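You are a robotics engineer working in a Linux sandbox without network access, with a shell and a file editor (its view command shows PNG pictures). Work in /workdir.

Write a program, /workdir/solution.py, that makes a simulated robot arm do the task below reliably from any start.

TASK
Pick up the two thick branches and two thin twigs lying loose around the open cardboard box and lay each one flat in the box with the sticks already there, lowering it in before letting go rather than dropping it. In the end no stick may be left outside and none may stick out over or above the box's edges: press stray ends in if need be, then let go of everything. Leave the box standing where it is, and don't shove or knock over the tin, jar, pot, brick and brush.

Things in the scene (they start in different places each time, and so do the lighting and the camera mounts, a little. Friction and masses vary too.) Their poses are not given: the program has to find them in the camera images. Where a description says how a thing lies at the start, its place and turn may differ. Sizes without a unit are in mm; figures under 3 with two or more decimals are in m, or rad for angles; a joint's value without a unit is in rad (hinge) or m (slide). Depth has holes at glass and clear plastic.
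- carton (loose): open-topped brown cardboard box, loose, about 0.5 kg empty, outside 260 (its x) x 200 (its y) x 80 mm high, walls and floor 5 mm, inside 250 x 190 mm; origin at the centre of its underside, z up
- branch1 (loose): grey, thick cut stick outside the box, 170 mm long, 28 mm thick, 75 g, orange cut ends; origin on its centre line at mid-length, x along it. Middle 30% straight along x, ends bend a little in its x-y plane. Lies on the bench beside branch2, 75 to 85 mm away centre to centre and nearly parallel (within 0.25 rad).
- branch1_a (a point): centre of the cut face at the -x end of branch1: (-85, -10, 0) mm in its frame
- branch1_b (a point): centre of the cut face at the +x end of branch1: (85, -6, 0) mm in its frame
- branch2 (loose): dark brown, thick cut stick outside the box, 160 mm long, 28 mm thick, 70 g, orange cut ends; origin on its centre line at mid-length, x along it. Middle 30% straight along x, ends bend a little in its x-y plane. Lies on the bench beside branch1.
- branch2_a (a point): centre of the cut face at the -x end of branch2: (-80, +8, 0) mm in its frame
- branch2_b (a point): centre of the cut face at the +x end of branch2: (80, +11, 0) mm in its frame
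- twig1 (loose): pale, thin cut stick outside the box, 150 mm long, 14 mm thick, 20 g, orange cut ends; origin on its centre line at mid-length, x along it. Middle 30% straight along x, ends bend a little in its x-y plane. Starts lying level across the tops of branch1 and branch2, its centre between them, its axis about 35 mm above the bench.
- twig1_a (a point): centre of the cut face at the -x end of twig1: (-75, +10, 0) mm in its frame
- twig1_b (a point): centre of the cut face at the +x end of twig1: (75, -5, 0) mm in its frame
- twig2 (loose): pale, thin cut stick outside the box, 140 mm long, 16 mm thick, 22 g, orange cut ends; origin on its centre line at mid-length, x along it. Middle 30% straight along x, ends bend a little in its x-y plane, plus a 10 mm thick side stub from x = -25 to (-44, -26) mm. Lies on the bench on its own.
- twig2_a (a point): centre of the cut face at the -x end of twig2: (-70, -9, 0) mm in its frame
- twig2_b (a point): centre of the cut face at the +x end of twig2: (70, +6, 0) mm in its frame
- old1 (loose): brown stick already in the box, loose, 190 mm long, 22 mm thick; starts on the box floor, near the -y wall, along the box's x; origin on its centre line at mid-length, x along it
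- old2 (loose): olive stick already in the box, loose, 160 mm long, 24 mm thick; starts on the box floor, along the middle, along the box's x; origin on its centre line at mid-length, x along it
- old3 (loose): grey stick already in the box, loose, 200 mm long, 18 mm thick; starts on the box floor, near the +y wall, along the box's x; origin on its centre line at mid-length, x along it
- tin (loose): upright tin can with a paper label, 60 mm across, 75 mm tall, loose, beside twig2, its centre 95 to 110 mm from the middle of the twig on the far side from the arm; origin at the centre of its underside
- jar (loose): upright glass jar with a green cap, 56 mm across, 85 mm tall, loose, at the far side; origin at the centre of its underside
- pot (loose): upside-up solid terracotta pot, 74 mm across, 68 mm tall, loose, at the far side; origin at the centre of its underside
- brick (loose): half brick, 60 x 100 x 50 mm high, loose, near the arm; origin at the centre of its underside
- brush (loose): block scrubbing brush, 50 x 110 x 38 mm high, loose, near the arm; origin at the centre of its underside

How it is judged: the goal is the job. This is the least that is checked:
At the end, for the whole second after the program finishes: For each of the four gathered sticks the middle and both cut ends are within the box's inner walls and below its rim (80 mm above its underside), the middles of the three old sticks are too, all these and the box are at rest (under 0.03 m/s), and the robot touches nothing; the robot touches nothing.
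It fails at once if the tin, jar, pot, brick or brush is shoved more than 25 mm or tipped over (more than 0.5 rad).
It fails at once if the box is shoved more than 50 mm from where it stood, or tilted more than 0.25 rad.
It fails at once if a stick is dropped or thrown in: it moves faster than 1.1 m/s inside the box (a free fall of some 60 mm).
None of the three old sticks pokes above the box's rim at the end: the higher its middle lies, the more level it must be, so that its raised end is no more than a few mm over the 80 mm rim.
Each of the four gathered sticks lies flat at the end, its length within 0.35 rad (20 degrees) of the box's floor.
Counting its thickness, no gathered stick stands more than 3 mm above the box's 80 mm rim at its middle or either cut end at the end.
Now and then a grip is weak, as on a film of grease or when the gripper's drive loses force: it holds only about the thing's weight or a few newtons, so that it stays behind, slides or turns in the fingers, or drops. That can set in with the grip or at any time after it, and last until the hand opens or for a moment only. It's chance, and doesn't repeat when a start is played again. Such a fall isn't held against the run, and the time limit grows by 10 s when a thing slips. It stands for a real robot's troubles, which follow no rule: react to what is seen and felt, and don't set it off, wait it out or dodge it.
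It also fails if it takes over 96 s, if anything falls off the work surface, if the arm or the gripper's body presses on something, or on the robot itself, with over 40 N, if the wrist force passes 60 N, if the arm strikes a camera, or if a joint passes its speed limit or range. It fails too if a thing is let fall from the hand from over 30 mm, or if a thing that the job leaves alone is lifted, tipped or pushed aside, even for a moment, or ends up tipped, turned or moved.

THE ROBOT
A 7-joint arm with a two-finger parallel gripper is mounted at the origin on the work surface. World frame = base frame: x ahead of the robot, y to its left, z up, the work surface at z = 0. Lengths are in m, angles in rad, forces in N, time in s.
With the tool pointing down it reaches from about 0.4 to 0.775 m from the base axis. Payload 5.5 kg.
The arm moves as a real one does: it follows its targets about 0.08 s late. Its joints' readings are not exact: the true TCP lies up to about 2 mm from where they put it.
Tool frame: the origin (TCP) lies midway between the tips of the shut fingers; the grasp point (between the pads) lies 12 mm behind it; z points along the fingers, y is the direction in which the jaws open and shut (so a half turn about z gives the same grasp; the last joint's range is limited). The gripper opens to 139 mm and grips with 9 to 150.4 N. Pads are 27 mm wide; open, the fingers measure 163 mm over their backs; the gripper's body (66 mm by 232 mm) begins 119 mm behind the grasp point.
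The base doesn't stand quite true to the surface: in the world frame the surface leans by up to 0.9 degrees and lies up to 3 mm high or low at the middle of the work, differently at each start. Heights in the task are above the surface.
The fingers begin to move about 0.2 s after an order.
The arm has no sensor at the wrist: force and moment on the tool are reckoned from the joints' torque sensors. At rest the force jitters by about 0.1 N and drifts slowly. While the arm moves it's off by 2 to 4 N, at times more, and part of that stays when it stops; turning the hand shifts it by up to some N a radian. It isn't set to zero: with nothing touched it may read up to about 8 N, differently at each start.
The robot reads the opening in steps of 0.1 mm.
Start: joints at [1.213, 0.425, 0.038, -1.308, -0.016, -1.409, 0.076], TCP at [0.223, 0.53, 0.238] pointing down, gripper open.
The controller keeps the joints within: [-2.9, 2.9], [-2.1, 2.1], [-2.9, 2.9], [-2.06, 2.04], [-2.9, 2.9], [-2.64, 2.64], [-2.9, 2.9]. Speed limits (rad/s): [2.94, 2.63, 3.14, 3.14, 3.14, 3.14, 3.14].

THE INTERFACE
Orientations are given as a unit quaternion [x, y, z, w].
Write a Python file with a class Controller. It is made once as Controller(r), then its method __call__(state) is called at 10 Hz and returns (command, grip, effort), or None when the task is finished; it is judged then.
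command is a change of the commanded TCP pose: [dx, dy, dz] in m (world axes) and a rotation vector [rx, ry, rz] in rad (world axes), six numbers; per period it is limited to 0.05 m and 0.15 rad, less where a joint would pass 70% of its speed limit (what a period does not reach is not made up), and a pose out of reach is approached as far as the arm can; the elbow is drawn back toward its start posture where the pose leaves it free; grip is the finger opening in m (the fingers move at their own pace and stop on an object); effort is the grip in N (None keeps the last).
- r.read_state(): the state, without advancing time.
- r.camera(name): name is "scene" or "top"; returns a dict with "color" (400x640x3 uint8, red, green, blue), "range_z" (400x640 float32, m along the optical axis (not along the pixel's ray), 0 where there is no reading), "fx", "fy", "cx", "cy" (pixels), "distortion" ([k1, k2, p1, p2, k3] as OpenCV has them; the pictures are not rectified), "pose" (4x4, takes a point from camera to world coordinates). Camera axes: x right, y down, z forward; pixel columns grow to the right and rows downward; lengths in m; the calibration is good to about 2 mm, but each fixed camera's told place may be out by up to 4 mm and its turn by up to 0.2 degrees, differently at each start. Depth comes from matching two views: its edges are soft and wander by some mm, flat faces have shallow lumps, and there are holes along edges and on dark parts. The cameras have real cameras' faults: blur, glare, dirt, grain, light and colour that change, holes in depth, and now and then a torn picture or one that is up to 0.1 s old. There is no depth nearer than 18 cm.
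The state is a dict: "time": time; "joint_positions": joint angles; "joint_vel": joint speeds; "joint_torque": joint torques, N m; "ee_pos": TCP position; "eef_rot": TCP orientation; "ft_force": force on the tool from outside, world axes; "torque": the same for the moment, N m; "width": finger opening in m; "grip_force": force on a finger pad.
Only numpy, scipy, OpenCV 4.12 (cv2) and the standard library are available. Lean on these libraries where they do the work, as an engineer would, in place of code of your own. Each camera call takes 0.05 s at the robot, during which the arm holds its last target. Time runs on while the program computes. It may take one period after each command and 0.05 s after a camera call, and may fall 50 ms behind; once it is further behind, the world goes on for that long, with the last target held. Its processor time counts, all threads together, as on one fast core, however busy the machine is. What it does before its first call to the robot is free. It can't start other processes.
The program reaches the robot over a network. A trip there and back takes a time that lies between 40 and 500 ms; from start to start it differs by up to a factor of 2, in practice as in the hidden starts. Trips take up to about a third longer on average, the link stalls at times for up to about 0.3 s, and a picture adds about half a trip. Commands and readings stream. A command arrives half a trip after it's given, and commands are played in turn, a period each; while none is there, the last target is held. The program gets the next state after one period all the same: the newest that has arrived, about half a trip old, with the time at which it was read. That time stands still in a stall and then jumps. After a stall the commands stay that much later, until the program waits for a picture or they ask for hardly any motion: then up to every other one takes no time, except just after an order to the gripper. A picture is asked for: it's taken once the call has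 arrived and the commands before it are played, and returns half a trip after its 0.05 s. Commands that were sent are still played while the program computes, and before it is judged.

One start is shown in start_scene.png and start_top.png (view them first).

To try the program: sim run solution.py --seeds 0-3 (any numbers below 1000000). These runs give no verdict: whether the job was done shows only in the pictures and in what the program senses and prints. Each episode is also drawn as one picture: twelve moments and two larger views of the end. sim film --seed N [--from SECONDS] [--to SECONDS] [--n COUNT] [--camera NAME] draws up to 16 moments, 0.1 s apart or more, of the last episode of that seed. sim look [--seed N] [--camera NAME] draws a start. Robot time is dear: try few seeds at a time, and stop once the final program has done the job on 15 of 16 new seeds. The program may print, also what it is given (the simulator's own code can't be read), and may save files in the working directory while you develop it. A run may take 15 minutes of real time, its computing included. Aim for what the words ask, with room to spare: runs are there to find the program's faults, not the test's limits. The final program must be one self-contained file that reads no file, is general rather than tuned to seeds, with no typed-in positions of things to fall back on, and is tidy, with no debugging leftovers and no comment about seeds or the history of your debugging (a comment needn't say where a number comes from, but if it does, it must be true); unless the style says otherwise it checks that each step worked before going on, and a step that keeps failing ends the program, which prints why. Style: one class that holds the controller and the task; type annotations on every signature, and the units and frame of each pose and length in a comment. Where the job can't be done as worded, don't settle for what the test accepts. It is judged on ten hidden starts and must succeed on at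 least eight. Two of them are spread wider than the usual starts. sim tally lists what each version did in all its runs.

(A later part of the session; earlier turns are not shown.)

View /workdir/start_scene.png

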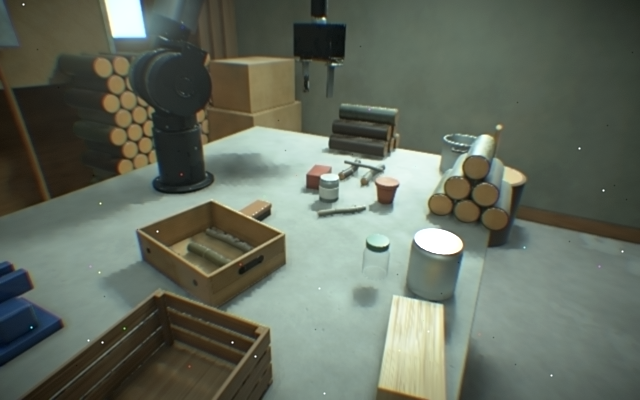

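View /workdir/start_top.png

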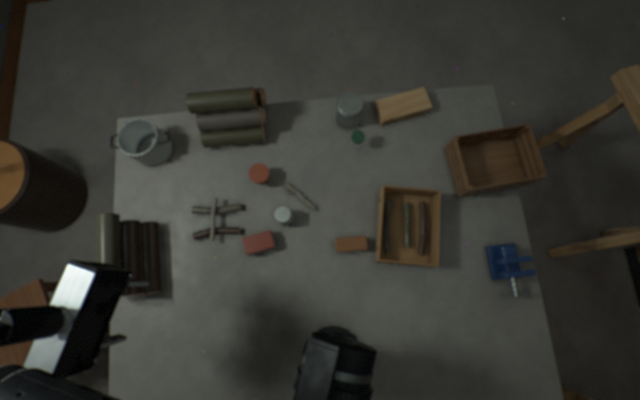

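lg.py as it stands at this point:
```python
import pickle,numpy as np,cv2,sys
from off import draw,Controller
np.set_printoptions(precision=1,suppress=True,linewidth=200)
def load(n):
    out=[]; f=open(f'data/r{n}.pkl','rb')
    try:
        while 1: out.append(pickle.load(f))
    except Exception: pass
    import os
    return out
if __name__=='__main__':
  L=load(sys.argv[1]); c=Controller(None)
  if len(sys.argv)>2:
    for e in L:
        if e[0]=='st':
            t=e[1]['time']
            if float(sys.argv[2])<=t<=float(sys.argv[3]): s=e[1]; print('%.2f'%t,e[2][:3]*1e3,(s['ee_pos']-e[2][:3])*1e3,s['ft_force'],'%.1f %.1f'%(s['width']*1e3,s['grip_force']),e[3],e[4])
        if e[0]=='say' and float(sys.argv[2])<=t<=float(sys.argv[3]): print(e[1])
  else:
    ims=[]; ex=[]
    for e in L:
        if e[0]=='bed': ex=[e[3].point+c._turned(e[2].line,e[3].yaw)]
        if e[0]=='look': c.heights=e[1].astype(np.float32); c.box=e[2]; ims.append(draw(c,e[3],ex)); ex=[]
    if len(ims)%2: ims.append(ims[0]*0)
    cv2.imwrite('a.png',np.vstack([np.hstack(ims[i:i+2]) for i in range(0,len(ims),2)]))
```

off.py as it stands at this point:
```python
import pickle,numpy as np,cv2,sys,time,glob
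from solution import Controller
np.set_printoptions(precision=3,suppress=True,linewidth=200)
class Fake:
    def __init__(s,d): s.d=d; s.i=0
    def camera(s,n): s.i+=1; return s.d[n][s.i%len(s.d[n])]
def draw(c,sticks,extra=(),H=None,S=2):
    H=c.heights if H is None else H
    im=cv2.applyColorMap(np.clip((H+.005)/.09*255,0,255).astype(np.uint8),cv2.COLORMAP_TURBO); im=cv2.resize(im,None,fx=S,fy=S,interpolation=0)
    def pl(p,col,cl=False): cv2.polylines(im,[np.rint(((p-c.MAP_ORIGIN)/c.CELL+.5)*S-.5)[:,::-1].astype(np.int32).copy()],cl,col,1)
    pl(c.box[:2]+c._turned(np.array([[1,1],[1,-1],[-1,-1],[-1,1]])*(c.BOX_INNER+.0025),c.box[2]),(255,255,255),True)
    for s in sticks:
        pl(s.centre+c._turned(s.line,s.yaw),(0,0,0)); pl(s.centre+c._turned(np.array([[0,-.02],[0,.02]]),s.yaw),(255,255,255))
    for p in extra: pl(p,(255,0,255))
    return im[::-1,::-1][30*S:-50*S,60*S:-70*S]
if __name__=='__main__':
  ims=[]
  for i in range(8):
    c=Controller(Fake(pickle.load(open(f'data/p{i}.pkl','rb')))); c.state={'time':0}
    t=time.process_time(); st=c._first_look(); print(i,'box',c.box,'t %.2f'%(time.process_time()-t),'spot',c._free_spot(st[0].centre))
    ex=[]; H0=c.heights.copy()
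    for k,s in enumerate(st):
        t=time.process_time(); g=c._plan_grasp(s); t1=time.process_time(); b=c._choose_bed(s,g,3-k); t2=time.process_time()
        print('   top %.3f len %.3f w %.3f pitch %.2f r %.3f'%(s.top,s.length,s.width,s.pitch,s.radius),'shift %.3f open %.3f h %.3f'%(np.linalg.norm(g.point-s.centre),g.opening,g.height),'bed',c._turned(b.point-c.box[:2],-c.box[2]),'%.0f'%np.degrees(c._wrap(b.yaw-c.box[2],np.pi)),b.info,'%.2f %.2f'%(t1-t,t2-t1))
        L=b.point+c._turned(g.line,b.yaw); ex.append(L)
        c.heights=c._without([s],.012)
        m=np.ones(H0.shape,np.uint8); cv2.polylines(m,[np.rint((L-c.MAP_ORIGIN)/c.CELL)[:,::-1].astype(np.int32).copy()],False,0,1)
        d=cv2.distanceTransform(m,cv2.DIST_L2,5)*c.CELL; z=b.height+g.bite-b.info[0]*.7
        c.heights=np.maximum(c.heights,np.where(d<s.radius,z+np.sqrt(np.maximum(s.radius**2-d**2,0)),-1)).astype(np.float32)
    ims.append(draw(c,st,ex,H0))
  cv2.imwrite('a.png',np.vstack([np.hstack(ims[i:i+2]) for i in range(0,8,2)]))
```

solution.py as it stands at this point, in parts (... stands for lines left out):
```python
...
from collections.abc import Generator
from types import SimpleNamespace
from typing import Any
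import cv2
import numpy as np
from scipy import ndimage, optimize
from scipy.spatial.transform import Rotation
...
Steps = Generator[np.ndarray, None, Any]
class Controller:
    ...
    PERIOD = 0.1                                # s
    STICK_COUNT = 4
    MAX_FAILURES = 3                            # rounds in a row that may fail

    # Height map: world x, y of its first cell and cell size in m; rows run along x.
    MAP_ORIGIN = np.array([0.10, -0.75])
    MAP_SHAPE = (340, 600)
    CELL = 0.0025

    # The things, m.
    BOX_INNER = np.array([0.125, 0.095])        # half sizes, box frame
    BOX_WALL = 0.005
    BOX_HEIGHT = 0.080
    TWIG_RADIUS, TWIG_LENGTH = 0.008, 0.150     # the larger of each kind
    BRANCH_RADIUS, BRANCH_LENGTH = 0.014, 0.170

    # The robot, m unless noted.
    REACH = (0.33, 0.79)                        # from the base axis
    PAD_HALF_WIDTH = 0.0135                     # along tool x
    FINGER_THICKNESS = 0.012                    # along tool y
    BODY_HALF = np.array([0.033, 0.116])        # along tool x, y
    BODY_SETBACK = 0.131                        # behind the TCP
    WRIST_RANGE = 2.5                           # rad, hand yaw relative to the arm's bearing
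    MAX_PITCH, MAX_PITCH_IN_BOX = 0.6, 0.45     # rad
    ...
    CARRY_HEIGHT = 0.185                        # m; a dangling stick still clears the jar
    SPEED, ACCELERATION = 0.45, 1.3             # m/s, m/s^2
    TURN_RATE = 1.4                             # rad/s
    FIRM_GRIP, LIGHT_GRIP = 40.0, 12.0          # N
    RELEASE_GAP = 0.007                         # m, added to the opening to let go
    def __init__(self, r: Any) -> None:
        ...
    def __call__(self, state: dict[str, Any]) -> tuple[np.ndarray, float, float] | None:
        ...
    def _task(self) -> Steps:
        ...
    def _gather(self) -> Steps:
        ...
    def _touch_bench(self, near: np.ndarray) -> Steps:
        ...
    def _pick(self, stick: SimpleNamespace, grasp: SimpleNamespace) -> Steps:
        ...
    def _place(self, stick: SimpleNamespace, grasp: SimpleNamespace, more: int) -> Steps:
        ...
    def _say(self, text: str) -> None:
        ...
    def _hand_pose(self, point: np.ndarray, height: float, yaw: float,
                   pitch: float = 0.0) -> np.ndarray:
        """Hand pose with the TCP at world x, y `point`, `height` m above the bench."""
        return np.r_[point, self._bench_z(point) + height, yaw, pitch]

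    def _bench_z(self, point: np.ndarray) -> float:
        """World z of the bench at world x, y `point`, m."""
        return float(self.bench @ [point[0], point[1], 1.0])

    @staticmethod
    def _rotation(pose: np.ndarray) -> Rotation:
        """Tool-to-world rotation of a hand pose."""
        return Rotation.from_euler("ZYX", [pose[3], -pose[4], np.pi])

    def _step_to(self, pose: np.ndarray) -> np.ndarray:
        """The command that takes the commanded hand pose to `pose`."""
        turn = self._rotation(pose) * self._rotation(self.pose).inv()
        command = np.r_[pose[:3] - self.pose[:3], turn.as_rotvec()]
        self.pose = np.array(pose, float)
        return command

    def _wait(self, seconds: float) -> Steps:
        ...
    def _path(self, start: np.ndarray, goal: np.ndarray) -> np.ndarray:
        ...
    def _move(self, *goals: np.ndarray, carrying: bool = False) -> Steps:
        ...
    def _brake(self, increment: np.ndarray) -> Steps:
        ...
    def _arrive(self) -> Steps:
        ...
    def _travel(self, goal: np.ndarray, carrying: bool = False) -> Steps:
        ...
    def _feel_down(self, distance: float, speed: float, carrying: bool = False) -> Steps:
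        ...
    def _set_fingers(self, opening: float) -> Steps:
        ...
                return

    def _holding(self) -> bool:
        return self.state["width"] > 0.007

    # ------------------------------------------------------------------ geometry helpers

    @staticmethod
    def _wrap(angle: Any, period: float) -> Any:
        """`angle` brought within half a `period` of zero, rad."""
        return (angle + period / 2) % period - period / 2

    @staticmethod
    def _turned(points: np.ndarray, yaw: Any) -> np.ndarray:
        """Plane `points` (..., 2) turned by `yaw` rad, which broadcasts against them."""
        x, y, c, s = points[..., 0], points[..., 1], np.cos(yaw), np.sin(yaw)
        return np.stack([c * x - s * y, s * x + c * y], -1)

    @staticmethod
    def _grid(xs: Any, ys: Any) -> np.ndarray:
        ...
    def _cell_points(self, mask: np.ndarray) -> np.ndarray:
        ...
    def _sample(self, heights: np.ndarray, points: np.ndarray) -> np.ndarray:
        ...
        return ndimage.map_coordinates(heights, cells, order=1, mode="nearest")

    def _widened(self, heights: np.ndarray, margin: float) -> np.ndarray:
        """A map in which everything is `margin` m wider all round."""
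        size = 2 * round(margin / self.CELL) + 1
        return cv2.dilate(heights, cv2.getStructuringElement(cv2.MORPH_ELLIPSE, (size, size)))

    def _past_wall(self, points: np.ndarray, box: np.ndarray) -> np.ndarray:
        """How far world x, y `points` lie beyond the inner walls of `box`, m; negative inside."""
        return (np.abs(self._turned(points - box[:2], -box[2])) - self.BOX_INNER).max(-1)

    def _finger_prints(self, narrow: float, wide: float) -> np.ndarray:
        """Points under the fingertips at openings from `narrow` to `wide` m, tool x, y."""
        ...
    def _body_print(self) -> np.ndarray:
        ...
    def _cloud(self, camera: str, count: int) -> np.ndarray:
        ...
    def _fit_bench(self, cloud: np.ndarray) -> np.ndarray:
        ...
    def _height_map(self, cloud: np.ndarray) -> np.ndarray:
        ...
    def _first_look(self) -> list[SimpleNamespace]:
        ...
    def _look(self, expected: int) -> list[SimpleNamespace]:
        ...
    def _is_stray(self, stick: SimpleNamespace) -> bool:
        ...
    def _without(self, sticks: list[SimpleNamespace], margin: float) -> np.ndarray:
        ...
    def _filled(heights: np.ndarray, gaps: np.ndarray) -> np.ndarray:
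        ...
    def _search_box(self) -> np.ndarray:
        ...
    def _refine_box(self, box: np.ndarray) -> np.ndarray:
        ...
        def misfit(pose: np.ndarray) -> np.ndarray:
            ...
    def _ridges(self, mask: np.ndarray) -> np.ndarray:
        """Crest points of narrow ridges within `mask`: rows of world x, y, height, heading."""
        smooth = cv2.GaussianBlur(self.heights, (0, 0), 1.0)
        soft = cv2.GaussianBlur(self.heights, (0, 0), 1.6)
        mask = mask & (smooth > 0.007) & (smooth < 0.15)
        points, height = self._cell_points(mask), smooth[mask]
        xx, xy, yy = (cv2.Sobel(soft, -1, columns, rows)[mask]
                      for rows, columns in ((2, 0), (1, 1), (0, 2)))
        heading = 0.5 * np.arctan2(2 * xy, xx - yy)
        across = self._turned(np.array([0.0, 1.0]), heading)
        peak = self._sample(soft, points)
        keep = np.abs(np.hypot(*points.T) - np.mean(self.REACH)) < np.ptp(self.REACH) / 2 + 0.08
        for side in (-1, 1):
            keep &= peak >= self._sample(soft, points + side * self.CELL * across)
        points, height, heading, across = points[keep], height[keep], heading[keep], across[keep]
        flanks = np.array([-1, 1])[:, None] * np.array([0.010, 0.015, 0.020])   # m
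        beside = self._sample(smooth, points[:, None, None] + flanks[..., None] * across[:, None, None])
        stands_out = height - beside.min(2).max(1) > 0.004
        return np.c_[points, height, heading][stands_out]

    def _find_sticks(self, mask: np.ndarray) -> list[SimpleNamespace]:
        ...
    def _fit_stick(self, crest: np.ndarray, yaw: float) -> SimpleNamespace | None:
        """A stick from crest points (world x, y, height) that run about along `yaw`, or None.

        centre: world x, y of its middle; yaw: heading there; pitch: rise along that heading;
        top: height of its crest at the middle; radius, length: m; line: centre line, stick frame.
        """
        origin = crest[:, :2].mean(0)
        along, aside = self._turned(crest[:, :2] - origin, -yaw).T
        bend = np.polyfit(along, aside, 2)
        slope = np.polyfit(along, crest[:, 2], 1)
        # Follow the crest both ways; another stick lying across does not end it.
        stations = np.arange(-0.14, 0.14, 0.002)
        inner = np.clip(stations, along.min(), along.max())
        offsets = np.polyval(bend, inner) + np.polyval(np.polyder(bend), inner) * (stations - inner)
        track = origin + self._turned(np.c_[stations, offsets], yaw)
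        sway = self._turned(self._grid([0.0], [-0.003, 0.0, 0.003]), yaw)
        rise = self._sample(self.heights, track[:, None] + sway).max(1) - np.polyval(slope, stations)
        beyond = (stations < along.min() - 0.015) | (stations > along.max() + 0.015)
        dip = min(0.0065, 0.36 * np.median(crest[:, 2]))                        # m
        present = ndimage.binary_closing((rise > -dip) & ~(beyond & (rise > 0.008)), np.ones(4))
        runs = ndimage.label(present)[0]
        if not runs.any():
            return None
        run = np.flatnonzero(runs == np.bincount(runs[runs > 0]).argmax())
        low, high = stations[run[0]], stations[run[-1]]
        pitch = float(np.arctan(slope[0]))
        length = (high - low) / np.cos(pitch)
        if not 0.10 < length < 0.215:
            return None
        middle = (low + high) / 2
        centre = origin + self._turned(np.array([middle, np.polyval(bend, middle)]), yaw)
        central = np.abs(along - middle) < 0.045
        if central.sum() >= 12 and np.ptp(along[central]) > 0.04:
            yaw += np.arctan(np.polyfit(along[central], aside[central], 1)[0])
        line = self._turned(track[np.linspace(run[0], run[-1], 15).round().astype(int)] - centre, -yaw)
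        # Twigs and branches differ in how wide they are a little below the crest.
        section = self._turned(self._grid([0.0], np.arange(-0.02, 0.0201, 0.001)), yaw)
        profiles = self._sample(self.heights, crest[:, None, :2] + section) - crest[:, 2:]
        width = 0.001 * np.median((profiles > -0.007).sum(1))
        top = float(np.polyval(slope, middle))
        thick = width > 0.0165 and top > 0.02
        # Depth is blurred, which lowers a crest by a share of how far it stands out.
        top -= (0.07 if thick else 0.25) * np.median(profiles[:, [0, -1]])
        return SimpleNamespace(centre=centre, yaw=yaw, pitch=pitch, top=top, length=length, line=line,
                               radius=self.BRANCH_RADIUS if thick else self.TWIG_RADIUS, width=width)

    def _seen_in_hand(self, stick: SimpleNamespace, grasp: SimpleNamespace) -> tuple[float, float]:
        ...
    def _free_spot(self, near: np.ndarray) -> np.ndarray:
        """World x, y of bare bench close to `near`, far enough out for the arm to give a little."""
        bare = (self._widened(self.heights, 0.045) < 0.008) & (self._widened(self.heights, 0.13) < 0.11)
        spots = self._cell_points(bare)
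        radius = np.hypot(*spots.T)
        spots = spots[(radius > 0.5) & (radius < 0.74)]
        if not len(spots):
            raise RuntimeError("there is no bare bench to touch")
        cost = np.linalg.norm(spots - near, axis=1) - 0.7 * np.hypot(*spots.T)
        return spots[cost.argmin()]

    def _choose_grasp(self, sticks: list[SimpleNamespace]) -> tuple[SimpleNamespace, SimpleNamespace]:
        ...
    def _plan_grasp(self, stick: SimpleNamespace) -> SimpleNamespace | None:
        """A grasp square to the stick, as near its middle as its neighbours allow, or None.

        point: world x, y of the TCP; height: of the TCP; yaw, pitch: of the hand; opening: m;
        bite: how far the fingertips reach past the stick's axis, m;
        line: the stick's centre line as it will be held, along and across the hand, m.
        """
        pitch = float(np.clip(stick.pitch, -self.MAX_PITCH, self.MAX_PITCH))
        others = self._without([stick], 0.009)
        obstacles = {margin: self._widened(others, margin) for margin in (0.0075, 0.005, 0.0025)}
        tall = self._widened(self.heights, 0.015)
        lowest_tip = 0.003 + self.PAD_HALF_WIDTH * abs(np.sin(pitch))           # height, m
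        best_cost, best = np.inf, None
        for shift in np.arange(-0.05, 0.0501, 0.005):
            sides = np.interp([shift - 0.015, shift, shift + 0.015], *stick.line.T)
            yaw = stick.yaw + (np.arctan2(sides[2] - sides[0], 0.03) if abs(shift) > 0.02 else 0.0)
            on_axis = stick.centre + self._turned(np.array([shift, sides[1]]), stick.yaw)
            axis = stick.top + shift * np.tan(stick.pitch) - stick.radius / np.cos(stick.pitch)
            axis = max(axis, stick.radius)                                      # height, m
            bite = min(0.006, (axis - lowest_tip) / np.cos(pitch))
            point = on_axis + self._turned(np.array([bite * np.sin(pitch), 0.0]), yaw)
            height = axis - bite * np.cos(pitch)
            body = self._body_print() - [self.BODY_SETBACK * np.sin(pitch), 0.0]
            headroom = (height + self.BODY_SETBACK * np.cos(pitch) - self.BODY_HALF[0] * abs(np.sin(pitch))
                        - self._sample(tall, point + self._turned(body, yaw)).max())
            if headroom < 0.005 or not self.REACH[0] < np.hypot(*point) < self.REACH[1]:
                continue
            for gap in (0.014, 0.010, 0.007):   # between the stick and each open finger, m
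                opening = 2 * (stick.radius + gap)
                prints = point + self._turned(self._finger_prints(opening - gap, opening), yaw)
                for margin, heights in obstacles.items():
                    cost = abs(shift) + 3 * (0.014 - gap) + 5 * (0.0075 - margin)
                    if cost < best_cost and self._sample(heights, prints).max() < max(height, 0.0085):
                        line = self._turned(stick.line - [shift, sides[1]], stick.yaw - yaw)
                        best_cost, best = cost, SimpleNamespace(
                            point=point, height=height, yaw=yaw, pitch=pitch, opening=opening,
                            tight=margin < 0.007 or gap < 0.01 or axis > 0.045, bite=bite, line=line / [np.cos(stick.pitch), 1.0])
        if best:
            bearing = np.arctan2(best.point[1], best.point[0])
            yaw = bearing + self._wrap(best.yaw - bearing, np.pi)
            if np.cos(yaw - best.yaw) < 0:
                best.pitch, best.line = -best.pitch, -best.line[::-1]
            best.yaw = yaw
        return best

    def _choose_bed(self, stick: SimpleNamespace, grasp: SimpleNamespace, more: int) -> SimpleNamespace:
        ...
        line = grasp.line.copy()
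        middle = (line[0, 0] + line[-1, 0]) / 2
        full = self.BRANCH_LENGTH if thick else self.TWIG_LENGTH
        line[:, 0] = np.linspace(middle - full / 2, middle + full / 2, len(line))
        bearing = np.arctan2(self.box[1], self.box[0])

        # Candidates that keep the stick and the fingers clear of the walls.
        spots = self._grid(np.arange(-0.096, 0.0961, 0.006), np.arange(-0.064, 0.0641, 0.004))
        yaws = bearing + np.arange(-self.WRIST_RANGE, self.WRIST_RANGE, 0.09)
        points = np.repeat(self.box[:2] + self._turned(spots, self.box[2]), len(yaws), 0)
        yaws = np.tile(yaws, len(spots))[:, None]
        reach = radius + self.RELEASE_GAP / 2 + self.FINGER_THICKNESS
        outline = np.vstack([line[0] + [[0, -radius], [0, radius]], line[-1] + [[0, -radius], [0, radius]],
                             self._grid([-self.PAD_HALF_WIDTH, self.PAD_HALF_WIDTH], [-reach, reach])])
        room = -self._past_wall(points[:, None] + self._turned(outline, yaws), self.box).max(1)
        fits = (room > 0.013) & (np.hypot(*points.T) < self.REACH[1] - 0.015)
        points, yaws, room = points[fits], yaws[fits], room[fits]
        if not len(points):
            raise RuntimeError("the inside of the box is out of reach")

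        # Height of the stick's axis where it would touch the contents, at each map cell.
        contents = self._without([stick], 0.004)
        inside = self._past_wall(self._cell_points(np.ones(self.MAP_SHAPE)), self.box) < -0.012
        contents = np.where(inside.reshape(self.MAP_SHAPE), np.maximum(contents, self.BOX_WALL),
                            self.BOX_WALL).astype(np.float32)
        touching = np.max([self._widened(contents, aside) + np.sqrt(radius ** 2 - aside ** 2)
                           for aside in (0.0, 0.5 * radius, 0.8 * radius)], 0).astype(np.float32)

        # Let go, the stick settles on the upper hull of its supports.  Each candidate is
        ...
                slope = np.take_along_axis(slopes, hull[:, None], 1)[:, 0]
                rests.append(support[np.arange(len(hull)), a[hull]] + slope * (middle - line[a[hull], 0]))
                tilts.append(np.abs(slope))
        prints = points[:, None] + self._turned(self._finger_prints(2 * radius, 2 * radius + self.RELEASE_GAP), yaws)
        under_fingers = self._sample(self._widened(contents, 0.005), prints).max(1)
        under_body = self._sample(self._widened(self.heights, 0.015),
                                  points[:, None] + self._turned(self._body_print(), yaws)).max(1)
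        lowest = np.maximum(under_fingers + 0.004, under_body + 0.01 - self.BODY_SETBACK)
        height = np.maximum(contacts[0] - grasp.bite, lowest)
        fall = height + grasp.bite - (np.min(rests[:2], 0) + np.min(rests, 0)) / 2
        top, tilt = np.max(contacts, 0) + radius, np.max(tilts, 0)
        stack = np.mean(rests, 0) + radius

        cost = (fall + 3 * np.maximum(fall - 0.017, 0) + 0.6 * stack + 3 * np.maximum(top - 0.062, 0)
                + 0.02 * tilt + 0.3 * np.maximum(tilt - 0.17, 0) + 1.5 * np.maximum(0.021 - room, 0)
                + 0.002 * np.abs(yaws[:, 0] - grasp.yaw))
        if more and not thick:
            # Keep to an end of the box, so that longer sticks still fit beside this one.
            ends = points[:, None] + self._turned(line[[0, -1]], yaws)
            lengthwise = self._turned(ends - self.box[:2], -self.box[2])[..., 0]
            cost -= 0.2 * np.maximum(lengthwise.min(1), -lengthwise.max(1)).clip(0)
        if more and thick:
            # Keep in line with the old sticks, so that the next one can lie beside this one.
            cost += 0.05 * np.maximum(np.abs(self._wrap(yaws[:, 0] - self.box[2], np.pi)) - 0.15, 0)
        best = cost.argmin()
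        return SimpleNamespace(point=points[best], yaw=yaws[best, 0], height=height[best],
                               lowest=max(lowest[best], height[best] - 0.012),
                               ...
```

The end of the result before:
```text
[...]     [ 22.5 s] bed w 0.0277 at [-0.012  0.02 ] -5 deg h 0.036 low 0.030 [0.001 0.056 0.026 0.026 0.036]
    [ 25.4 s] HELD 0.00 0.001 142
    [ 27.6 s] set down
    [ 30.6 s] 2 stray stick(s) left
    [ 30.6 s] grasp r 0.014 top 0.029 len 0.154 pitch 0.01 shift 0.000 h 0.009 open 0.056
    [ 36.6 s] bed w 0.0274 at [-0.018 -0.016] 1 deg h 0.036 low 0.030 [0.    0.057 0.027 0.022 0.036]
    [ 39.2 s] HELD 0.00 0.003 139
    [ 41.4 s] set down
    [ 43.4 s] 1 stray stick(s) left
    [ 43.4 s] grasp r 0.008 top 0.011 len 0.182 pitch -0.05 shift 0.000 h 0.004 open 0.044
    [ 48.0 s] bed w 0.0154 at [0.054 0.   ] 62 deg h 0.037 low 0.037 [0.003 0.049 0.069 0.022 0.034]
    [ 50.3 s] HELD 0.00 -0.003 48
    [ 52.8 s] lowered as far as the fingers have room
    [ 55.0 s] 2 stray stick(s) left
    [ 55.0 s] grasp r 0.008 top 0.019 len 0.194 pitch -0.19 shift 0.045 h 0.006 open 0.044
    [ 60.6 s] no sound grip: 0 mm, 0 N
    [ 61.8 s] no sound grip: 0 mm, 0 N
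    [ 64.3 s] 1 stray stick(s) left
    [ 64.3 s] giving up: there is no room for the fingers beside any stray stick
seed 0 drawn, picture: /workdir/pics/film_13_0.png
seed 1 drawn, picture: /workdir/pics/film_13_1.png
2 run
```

```bash
cd /workdir; cat >> lg.py <<'E'
E
sed -i 's/\[30\*S:-50\*S,60\*S:-70\*S\]/[20*S:-20*S,0*S:-70*S]/' off.py; python3 lg.py 1; cp a.png b.png; python3 lg.py 2; python3 - <<'E'
from lg import *
for n in (1,2):
  for e in load(n):
    if e[0]=='look': print(n,[(list(np.round(s.centre,3).tolist()),round(s.top,3)) for s in e[3]])
E
```

View /workdir/a.png

```text
1 [([0.537, 0.258], np.float64(0.042)), ([0.512, 0.291], np.float64(0.029)), ([0.55, 0.221], np.float64(0.027)), ([0.526, -0.001], np.float64(0.015))]
1 [([0.551, 0.221], np.float64(0.029)), ([0.511, 0.29], np.float64(0.028)), ([0.219, 0.734], np.float64(0.022)), ([0.526, -0.004], np.float64(0.015))]
1 [([0.512, 0.289], np.float64(0.029)), ([0.271, 0.757], np.float64(0.018)), ([0.525, -0.002], np.float64(0.016))]
1 [([0.198, 0.736], np.float64(0.022)), ([0.524, 0.0], np.float64(0.016))]
1 [([0.181, 0.725], np.float64(0.018)), ([0.527, -0.002], np.float64(0.016))]
2 [([0.414, -0.311], np.float64(0.041)), ([0.44, -0.277], np.float64(0.029)), ([0.382, -0.33], np.float64(0.029)), ([0.548, -0.035], np.float64(0.013))]
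2 [([0.384, -0.333], np.float64(0.029)), ([0.44, -0.276], np.float64(0.028)), ([0.211, 0.731], np.float64(0.023)), ([0.549, -0.036], np.float64(0.012))]
2 [([0.44, -0.276], np.float64(0.029)), ([0.547, -0.039], np.float64(0.013))]
2 [([0.559, -0.023], np.float64(0.011))]
2 [([0.211, 0.718], np.float64(0.023)), ([0.164, 0.723], np.float64(0.019))]
2 [([0.242, 0.715], np.float64(0.023))]
```

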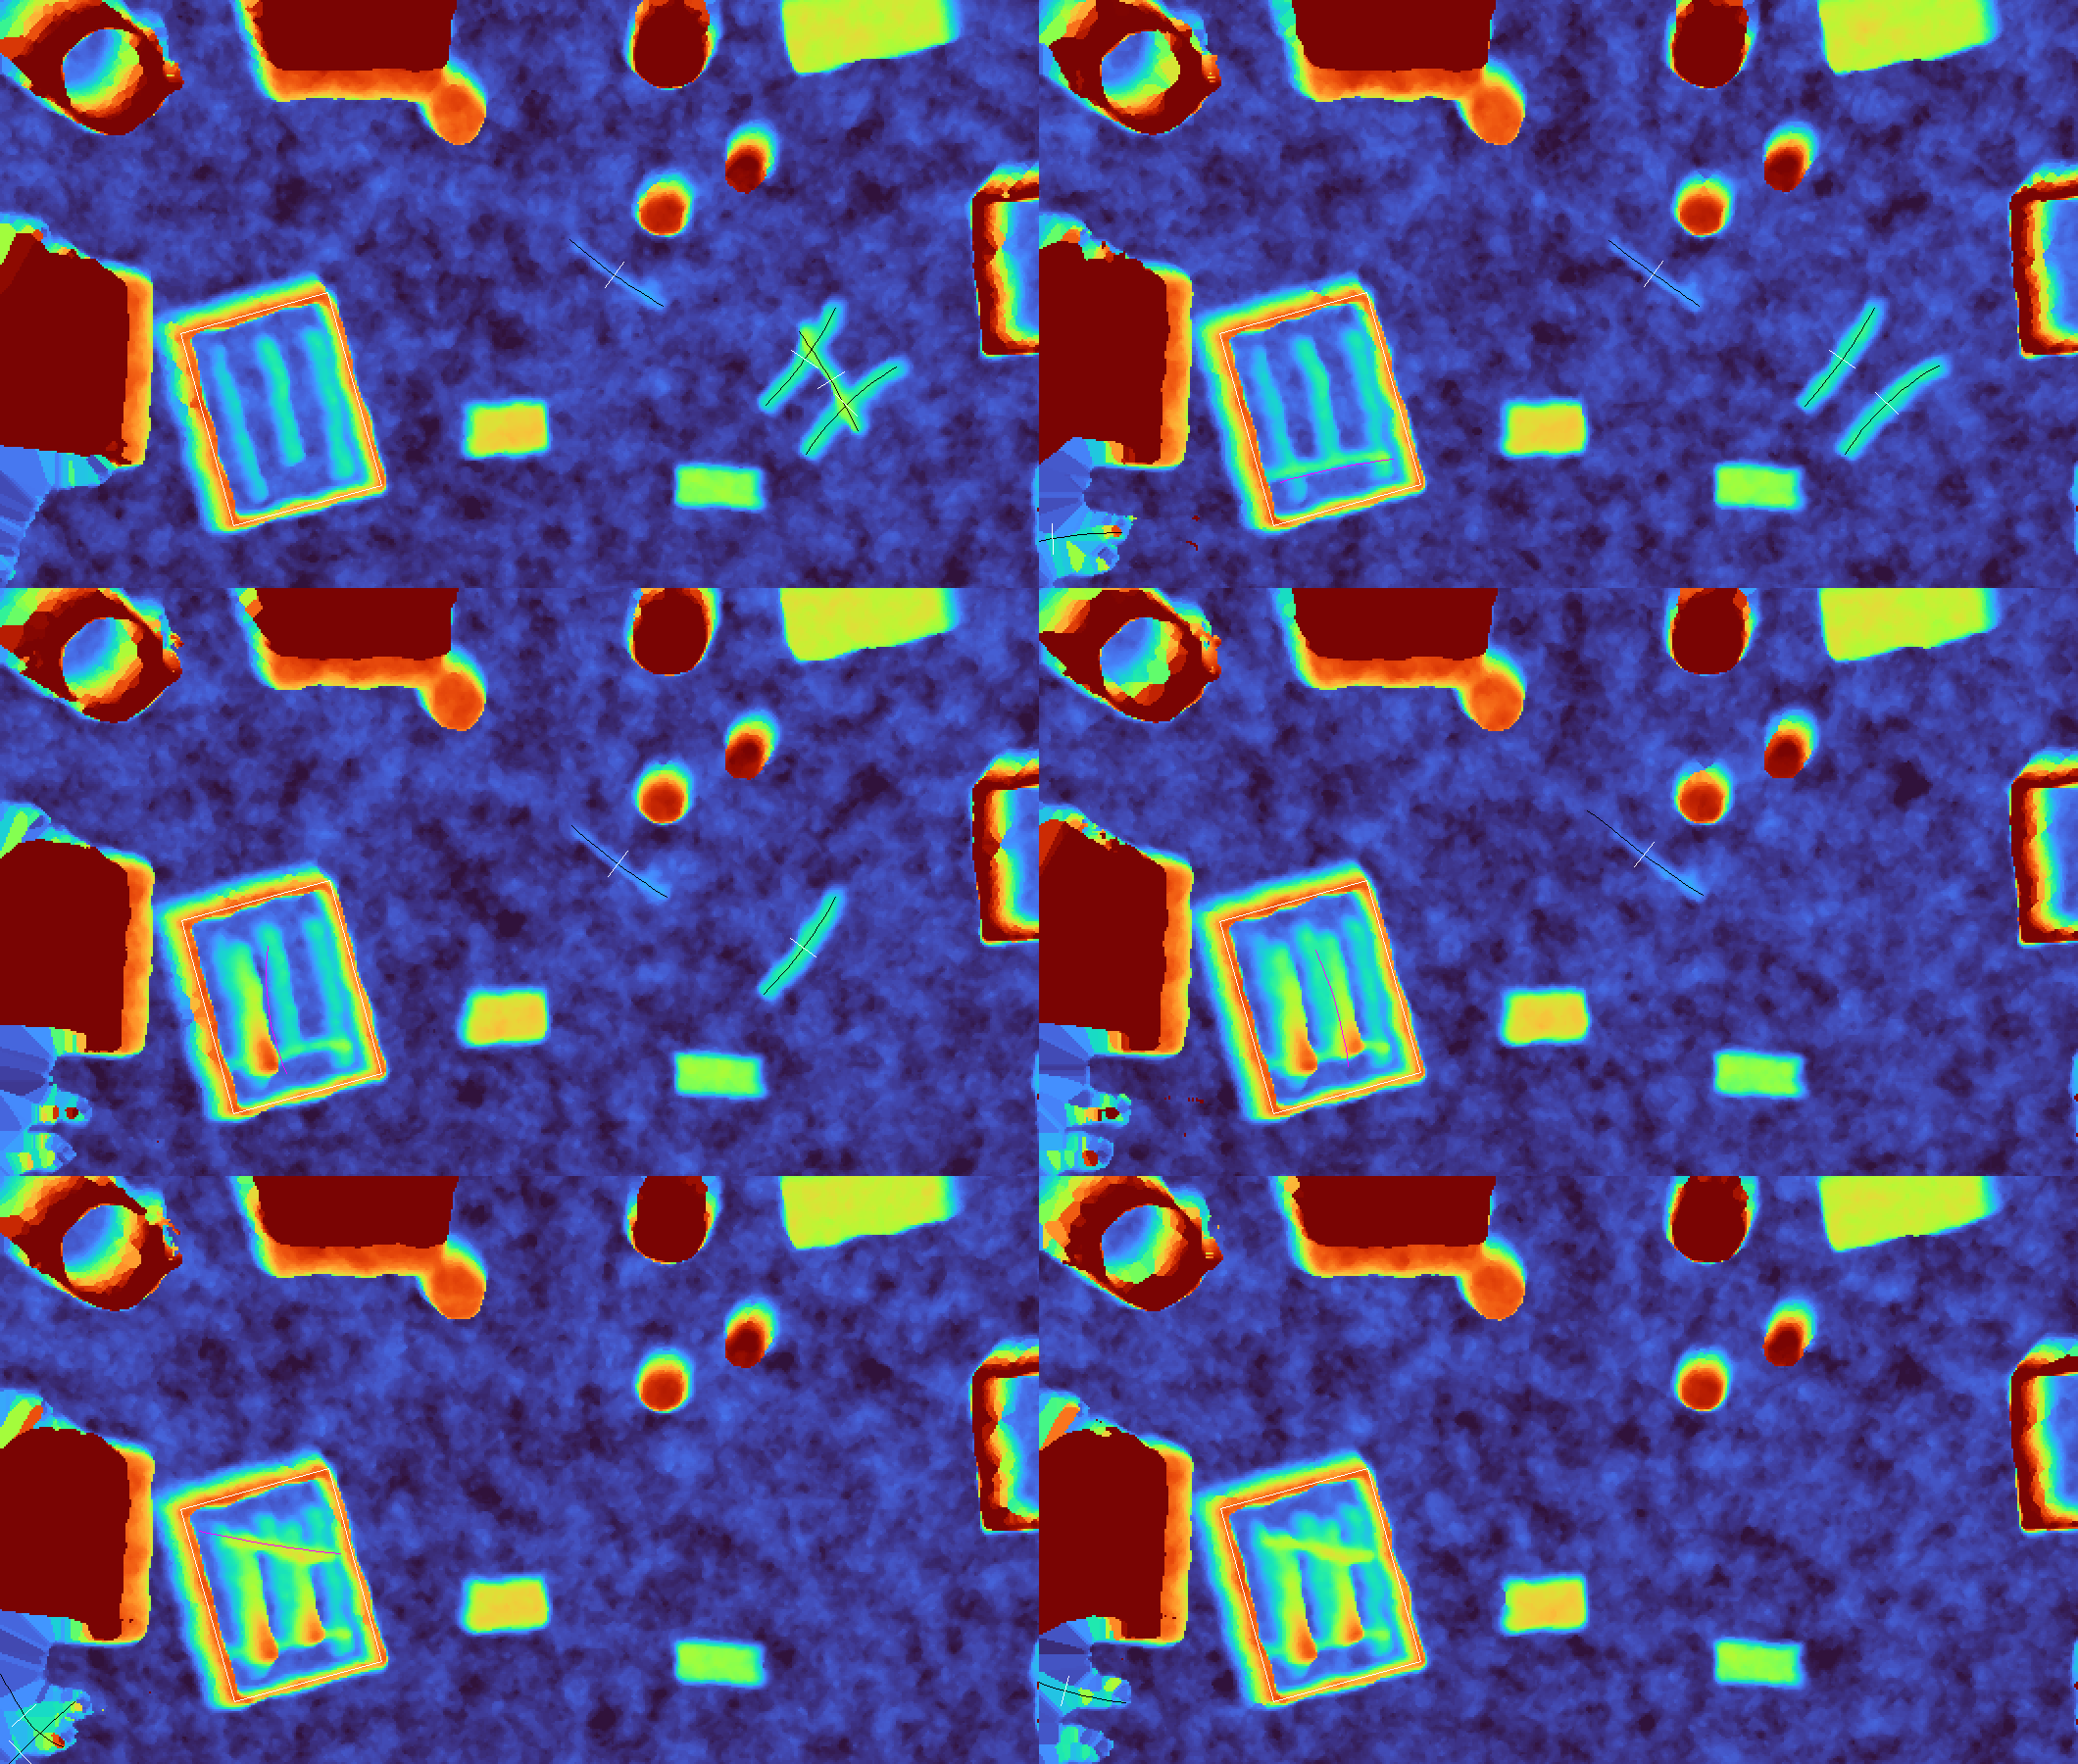

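```bash
cd /workdir; python3 - <<'E'
s=open('solution.py').read()
def rep(a,b):
    global s
    assert s.count(a)==1,a
    s=s.replace(a,b)
def between(a,b,new):
    global s
    i=s.index(a); j=s.index(b,i); s=s[:i]+new+s[j:]
rep("REACH = (0.33, 0.79) ","REACH = (0.33, 0.775)")
rep("""        keep = np.abs(np.hypot(*points.T) - np.mean(self.REACH)) < np.ptp(self.REACH) / 2 + 0.08
""","""        radius, bearing = np.hypot(*points.T), np.arctan2(points[:, 1], points[:, 0])
        keep = ((radius > self.REACH[0] - 0.08) & (radius < self.REACH[1] + 0.08)
                & (np.abs(bearing) < self.VIEW_BEARING))
""")
rep("    CELL = 0.0025\n","    CELL = 0.0025\n    VIEW_BEARING = 1.05                         # rad from world x; the parked arm hides the rest\n")
rep("""        slope = np.polyfit(along, crest[:, 2], 1)
""","""        slope = np.polyfit(along, crest[:, 2], 1)
        if abs(slope[0]) < 0.07:                # no more than the depth's lumps can feign
            slope = np.array([0.0, np.median(crest[:, 2])])
        pitch = float(np.arctan(slope[0]))
""")
between("        present = ndimage","        middle = (low + high) / 2","""        evidence = np.where(beyond & (rise > 0.008), -1.0, np.clip(1 + rise / dip, -1.0, 1.0))
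        total = np.r_[0.0, np.cumsum(evidence[:-1])]
        lengths = (stations - stations[:, None]) / np.cos(pitch)
        gains = np.where((lengths > 0.08) & (lengths < 0.23), total - total[:, None], -np.inf)
        first, last = np.unravel_index(gains.argmax(), gains.shape)
        low, high, length = stations[first], stations[last], lengths[first, last]
        if not 0.10 < length < 0.215 or gains.max() < 0.4 * (last - first):
            return None
""")
rep("np.linspace(run[0], run[-1], 15)","np.linspace(first, last, 15)")
rep("spots[(radius > 0.5) & (radius < 0.74)]","spots[(radius > 0.5) & (radius < 0.7)]")
rep("axis=1) - 0.7 * np.hypot(*spots.T)","axis=1) + 2 * (0.6 - np.hypot(*spots.T)).clip(0)")
rep("""        contents = self._without([stick], 0.004)
""","""        contents = self._sharpened(self._without([stick], 0.004))
""")
rep("others = self._without([stick], 0.009)","others = self._without([stick], 0.009)")
rep("""    def _past_wall(""","""    @staticmethod
    def _sharpened(heights: np.ndarray) -> np.ndarray:
        \"\"\"A map in which narrow ridges have the height back that the depth's blur took.\"\"\"
        disc = cv2.getStructuringElement(cv2.MORPH_ELLIPSE, (9, 9))
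        return heights + 0.35 * cv2.morphologyEx(heights, cv2.MORPH_TOPHAT, disc)

    def _past_wall(""")
rep("under_fingers + 0.004","under_fingers + 0.003")
rep("reach = radius + self.RELEASE_GAP / 2 + self.FINGER_THICKNESS","reach = radius + self.FINGER_THICKNESS")
rep("top, tilt = np.max(contacts, 0) + radius, np.max(tilts, 0)","tilt = np.max(tilts, 0)\n        top = np.max(np.array(rests) + np.array(tilts) * full / 2, 0) + radius")
rep("cost -= 0.2 * np.maximum","cost -= 0.5 * np.maximum")
rep("1.5 * np.maximum(0.021 - room, 0)","1.5 * np.maximum(0.019 - room, 0)")
rep("np.arange(-0.096, 0.0961, 0.006), np.arange(-0.064, 0.0641, 0.004))","np.arange(-0.092, 0.0921, 0.004), np.arange(-0.06, 0.0601, 0.005))")
open('solution.py','w').write(s)
E
OMP_NUM_THREADS=1 python3 off.py | cut -c1-170 | awk 'NR%5!=1' | cut -c1-21,80-
cat > re.py_ <<'E'
E
cat > replay.py <<'E'
from lg import *
np.set_printoptions(precision=3)
# re-run detection and planning on the logged maps
for n in sys.argv[1:]:
    c=Controller(None); k=0
    for e in load(n):
        if e[0]=='look':
            c.heights,c.box,c.backdrop=e[1],e[2],e[4]
            st=c._find_sticks(c.heights-c.backdrop>.006); ss=sorted(filter(c._is_stray,st),key=lambda s:-s.top)
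            print(n,k,'strays',[(round(s.top,3).item() if hasattr(s.top,'item') else s.top,round(float(s.length),3)) for s in ss],'in',[(round(float(s.top),3),round(s.pitch,2),round(float(s.length),2)) for s in st if not c._is_stray(s)]); k+=1
            if ss:
                s,g=c._choose_grasp(ss); b=c._choose_bed(s,g,len(ss)-1); print('      bed',c._turned(b.point-c.box[:2],-c.box[2]),'%.0f'%np.degrees(c._wrap(b.yaw-c.box[2],np.pi)),b.info)
E
rm re.py_; python3 replay.py 1 2
```

```text
   top 0.040 len 0.146 bed [-0.084 -0.   ] -87 [ 0.003  0.043  0.023  0.019 -0.015] 0.01 0.16
   top 0.028 len 0.178 bed [ 0.068 -0.045] -10 [0.002 0.058 0.055 0.019 0.037] 0.01 0.10
   top 0.028 len 0.168 bed [0.036 0.045] 0 [0.011 0.05  0.032 0.019 0.046] 0.01 0.10
   top 0.016 len 0.133 bed [0.012 0.055] 1 [0.001 0.064 0.003 0.02  0.047] 0.01 0.17
   top 0.041 len 0.147 bed [-0.084 -0.   ] -87 [ 0.006  0.046  0.078  0.02  -0.007] 0.02 0.15
   top 0.030 len 0.150 bed [0.   0.05] 1 [0.003 0.055 0.057 0.019 0.038] 0.01 0.09
   top 0.028 len 0.168 bed [ 0.048 -0.02 ] 6 [0.004 0.061 0.034 0.019 0.041] 0.01 0.09
   top 0.013 len 0.153 bed [-0.028  0.015] 37 [0.    0.069 0.015 0.031 0.064] 0.01 0.16
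   top 0.041 len 0.147 bed [ 0.084 -0.   ] -89 [ 0.006  0.046  0.049  0.02  -0.01 ] 0.01 0.15
   top 0.027 len 0.178 bed [-0.032  0.025] 8 [0.003 0.06  0.077 0.02  0.037] 0.01 0.09
   top 0.026 len 0.1608 bed [-0.008 -0.025] 8 [0.011 0.056 0.133 0.018 0.041] 0.01 0.09
   top 0.015 len 0.133 bed [-0.02 -0.03] 8 [0.001 0.062 0.008 0.03  0.041] 0.01 0.15
   top 0.040 len 0.156 bed [ 0.084 -0.   ] 88 [ 0.007  0.048  0.016  0.019 -0.007] 0.01 0.16
   top 0.028 len 0.158 bed [-0.02  -0.025] -5 [0.002 0.062 0.06  0.019 0.039] 0.01 0.10
   top 0.027 len 0.178 bed [-0.016  0.04 ] -10 [0.006 0.057 0.126 0.022 0.038] 0.01 0.10
   top 0.015 len 0.143 bed [-0.008  0.045] -10 [0.001 0.063 0.005 0.028 0.042] 0.01 0.15
   top 0.041 len 0.147 bed [ 0.084 -0.   ] -86 [ 0.003  0.047  0.064  0.019 -0.012] 0.01 0.15
   top 0.030 len 0.160 bed [-0.028  0.045] -10 [0.001 0.055 0.06  0.02  0.035] 0.01 0.09
   top 0.027 len 0.178 bed [-0.016 -0.045] 1 [0.002 0.062 0.094 0.024 0.04 ] 0.01 0.09
   top 0.015 len 0.133 bed [-0.032 -0.   ] 1 [0.001 0.059 0.127 0.018 0.038] 0.01 0.14
   top 0.039 len 0.145 bed [-0.088 -0.   ] -89 [ 0.007  0.046  0.058  0.017 -0.011] 0.01 0.15
   top 0.028 len 0.158 bed [0.016 0.05 ] -1 [0.001 0.053 0.016 0.018 0.034] 0.01 0.09
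   top 0.027 len 0.178 bed [-0.008 -0.03 ] -6 [0.002 0.059 0.059 0.023 0.036] 0.01 0.09
   top 0.016 len 0.143 bed [0.028 0.01 ] 4 [0.015 0.048 0.029 0.022 0.046] 0.01 0.15
   top 0.041 len 0.147 bed [-0.088  0.005] -88 [ 0.003  0.043  0.03   0.016 -0.011] 0.01 0.15
   top 0.029 len 0.179 bed [0.016 0.045] -1 [0.005 0.051 0.03  0.022 0.038] 0.01 0.09
   top 0.029 len 0.159 bed [ 0.036 -0.045] -6 [0.007 0.058 0.035 0.023 0.041] 0.01 0.09
   top 0.014 len 0.133 bed [ 0.008 -0.   ] 15 [0.001 0.052 0.045 0.043 0.034] 0.01 0.15
   top 0.040 len 0.156 bed [ 0.084 -0.   ] -87 [ 0.005  0.045  0.051  0.019 -0.007] 0.01 0.15
   top 0.027 len 0.168 bed [-0.04   0.045] -5 [0.002 0.053 0.094 0.019 0.036] 0.01 0.10
   top 0.027 len 0.158 bed [ 0.004 -0.05 ] 5 [0.006 0.057 0.115 0.018 0.042] 0.01 0.09
   top 0.016 len 0.143 bed [-0.008 -0.005] 5 [0.001 0.051 0.03  0.042 0.034] 0.01 0.16
1 0 strays [(0.041, 0.146), (0.028, 0.172), (0.027, 0.166), (0.016, 0.13)] in []
      bed [-0.084 -0.   ] -87 [ 0.003  0.046  0.038  0.019 -0.014]
1 1 strays [(0.029, 0.164), (0.028, 0.174), (0.016, 0.134)] in [(0.041, 0.0, 0.17)]
      bed [0.024 0.   ] 22 [0.001 0.062 0.05  0.015 0.053]
1 2 strays [(0.03, 0.17), (0.016, 0.134)] in [(0.032, 0.0, 0.17)]
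      bed [ 0.012 -0.01 ] 6 [0.002 0.06  0.025 0.029 0.036]
1 3 strays [(0.016, 0.132)] in [(0.032, 0.0, 0.19), (0.032, 0.0, 0.16), (0.026, 0.17, 0.14)]
      bed [ 0.012 -0.   ] -87 [0.    0.051 0.021 0.02  0.03 ]
1 4 strays [(0.016, 0.134)] in [(0.032, 0.0, 0.19), (0.032, 0.0, 0.16), (0.031, 0.0, 0.11)]
      bed [-0.048  0.   ] -87 [0.001 0.052 0.039 0.019 0.03 ]
2 0 strays [(0.042, 0.144), (0.03, 0.154), (0.029, 0.162), (0.013, 0.142)] in []
      bed [-0.084 -0.   ] 88 [ 0.004  0.046  0.046  0.02  -0.01 ]
2 1 strays [(0.029, 0.164), (0.029, 0.156), (0.012, 0.144)] in [(0.035, 0.0, 0.17)]
      bed [-0.004  0.01 ] -5 [0.002 0.062 0.031 0.034 0.04 ]
2 2 strays [(0.029, 0.154), (0.012, 0.152)] in [(0.048, -0.27, 0.17), (0.034, 0.0, 0.18)]
      bed [-0.016 -0.01 ] -4 [0.001 0.062 0.028 0.024 0.039]
2 3 strays [(0.014, 0.106)] in [(0.048, 0.26, 0.17), (0.042, 0.25, 0.17), (0.037, 0.0, 0.17)]
      bed [ 0.06 -0.  ] 78 [0.001 0.052 0.021 0.02  0.032]
2 4 strays [] in [(0.049, 0.0, 0.14), (0.048, -0.27, 0.16), (0.036, 0.27, 0.21), (0.038, 0.0, 0.17)]
2 5 strays [] in [(0.047, 0.0, 0.15), (0.049, 0.27, 0.16), (0.044, 0.24, 0.16), (0.036, 0.0, 0.17)]
```

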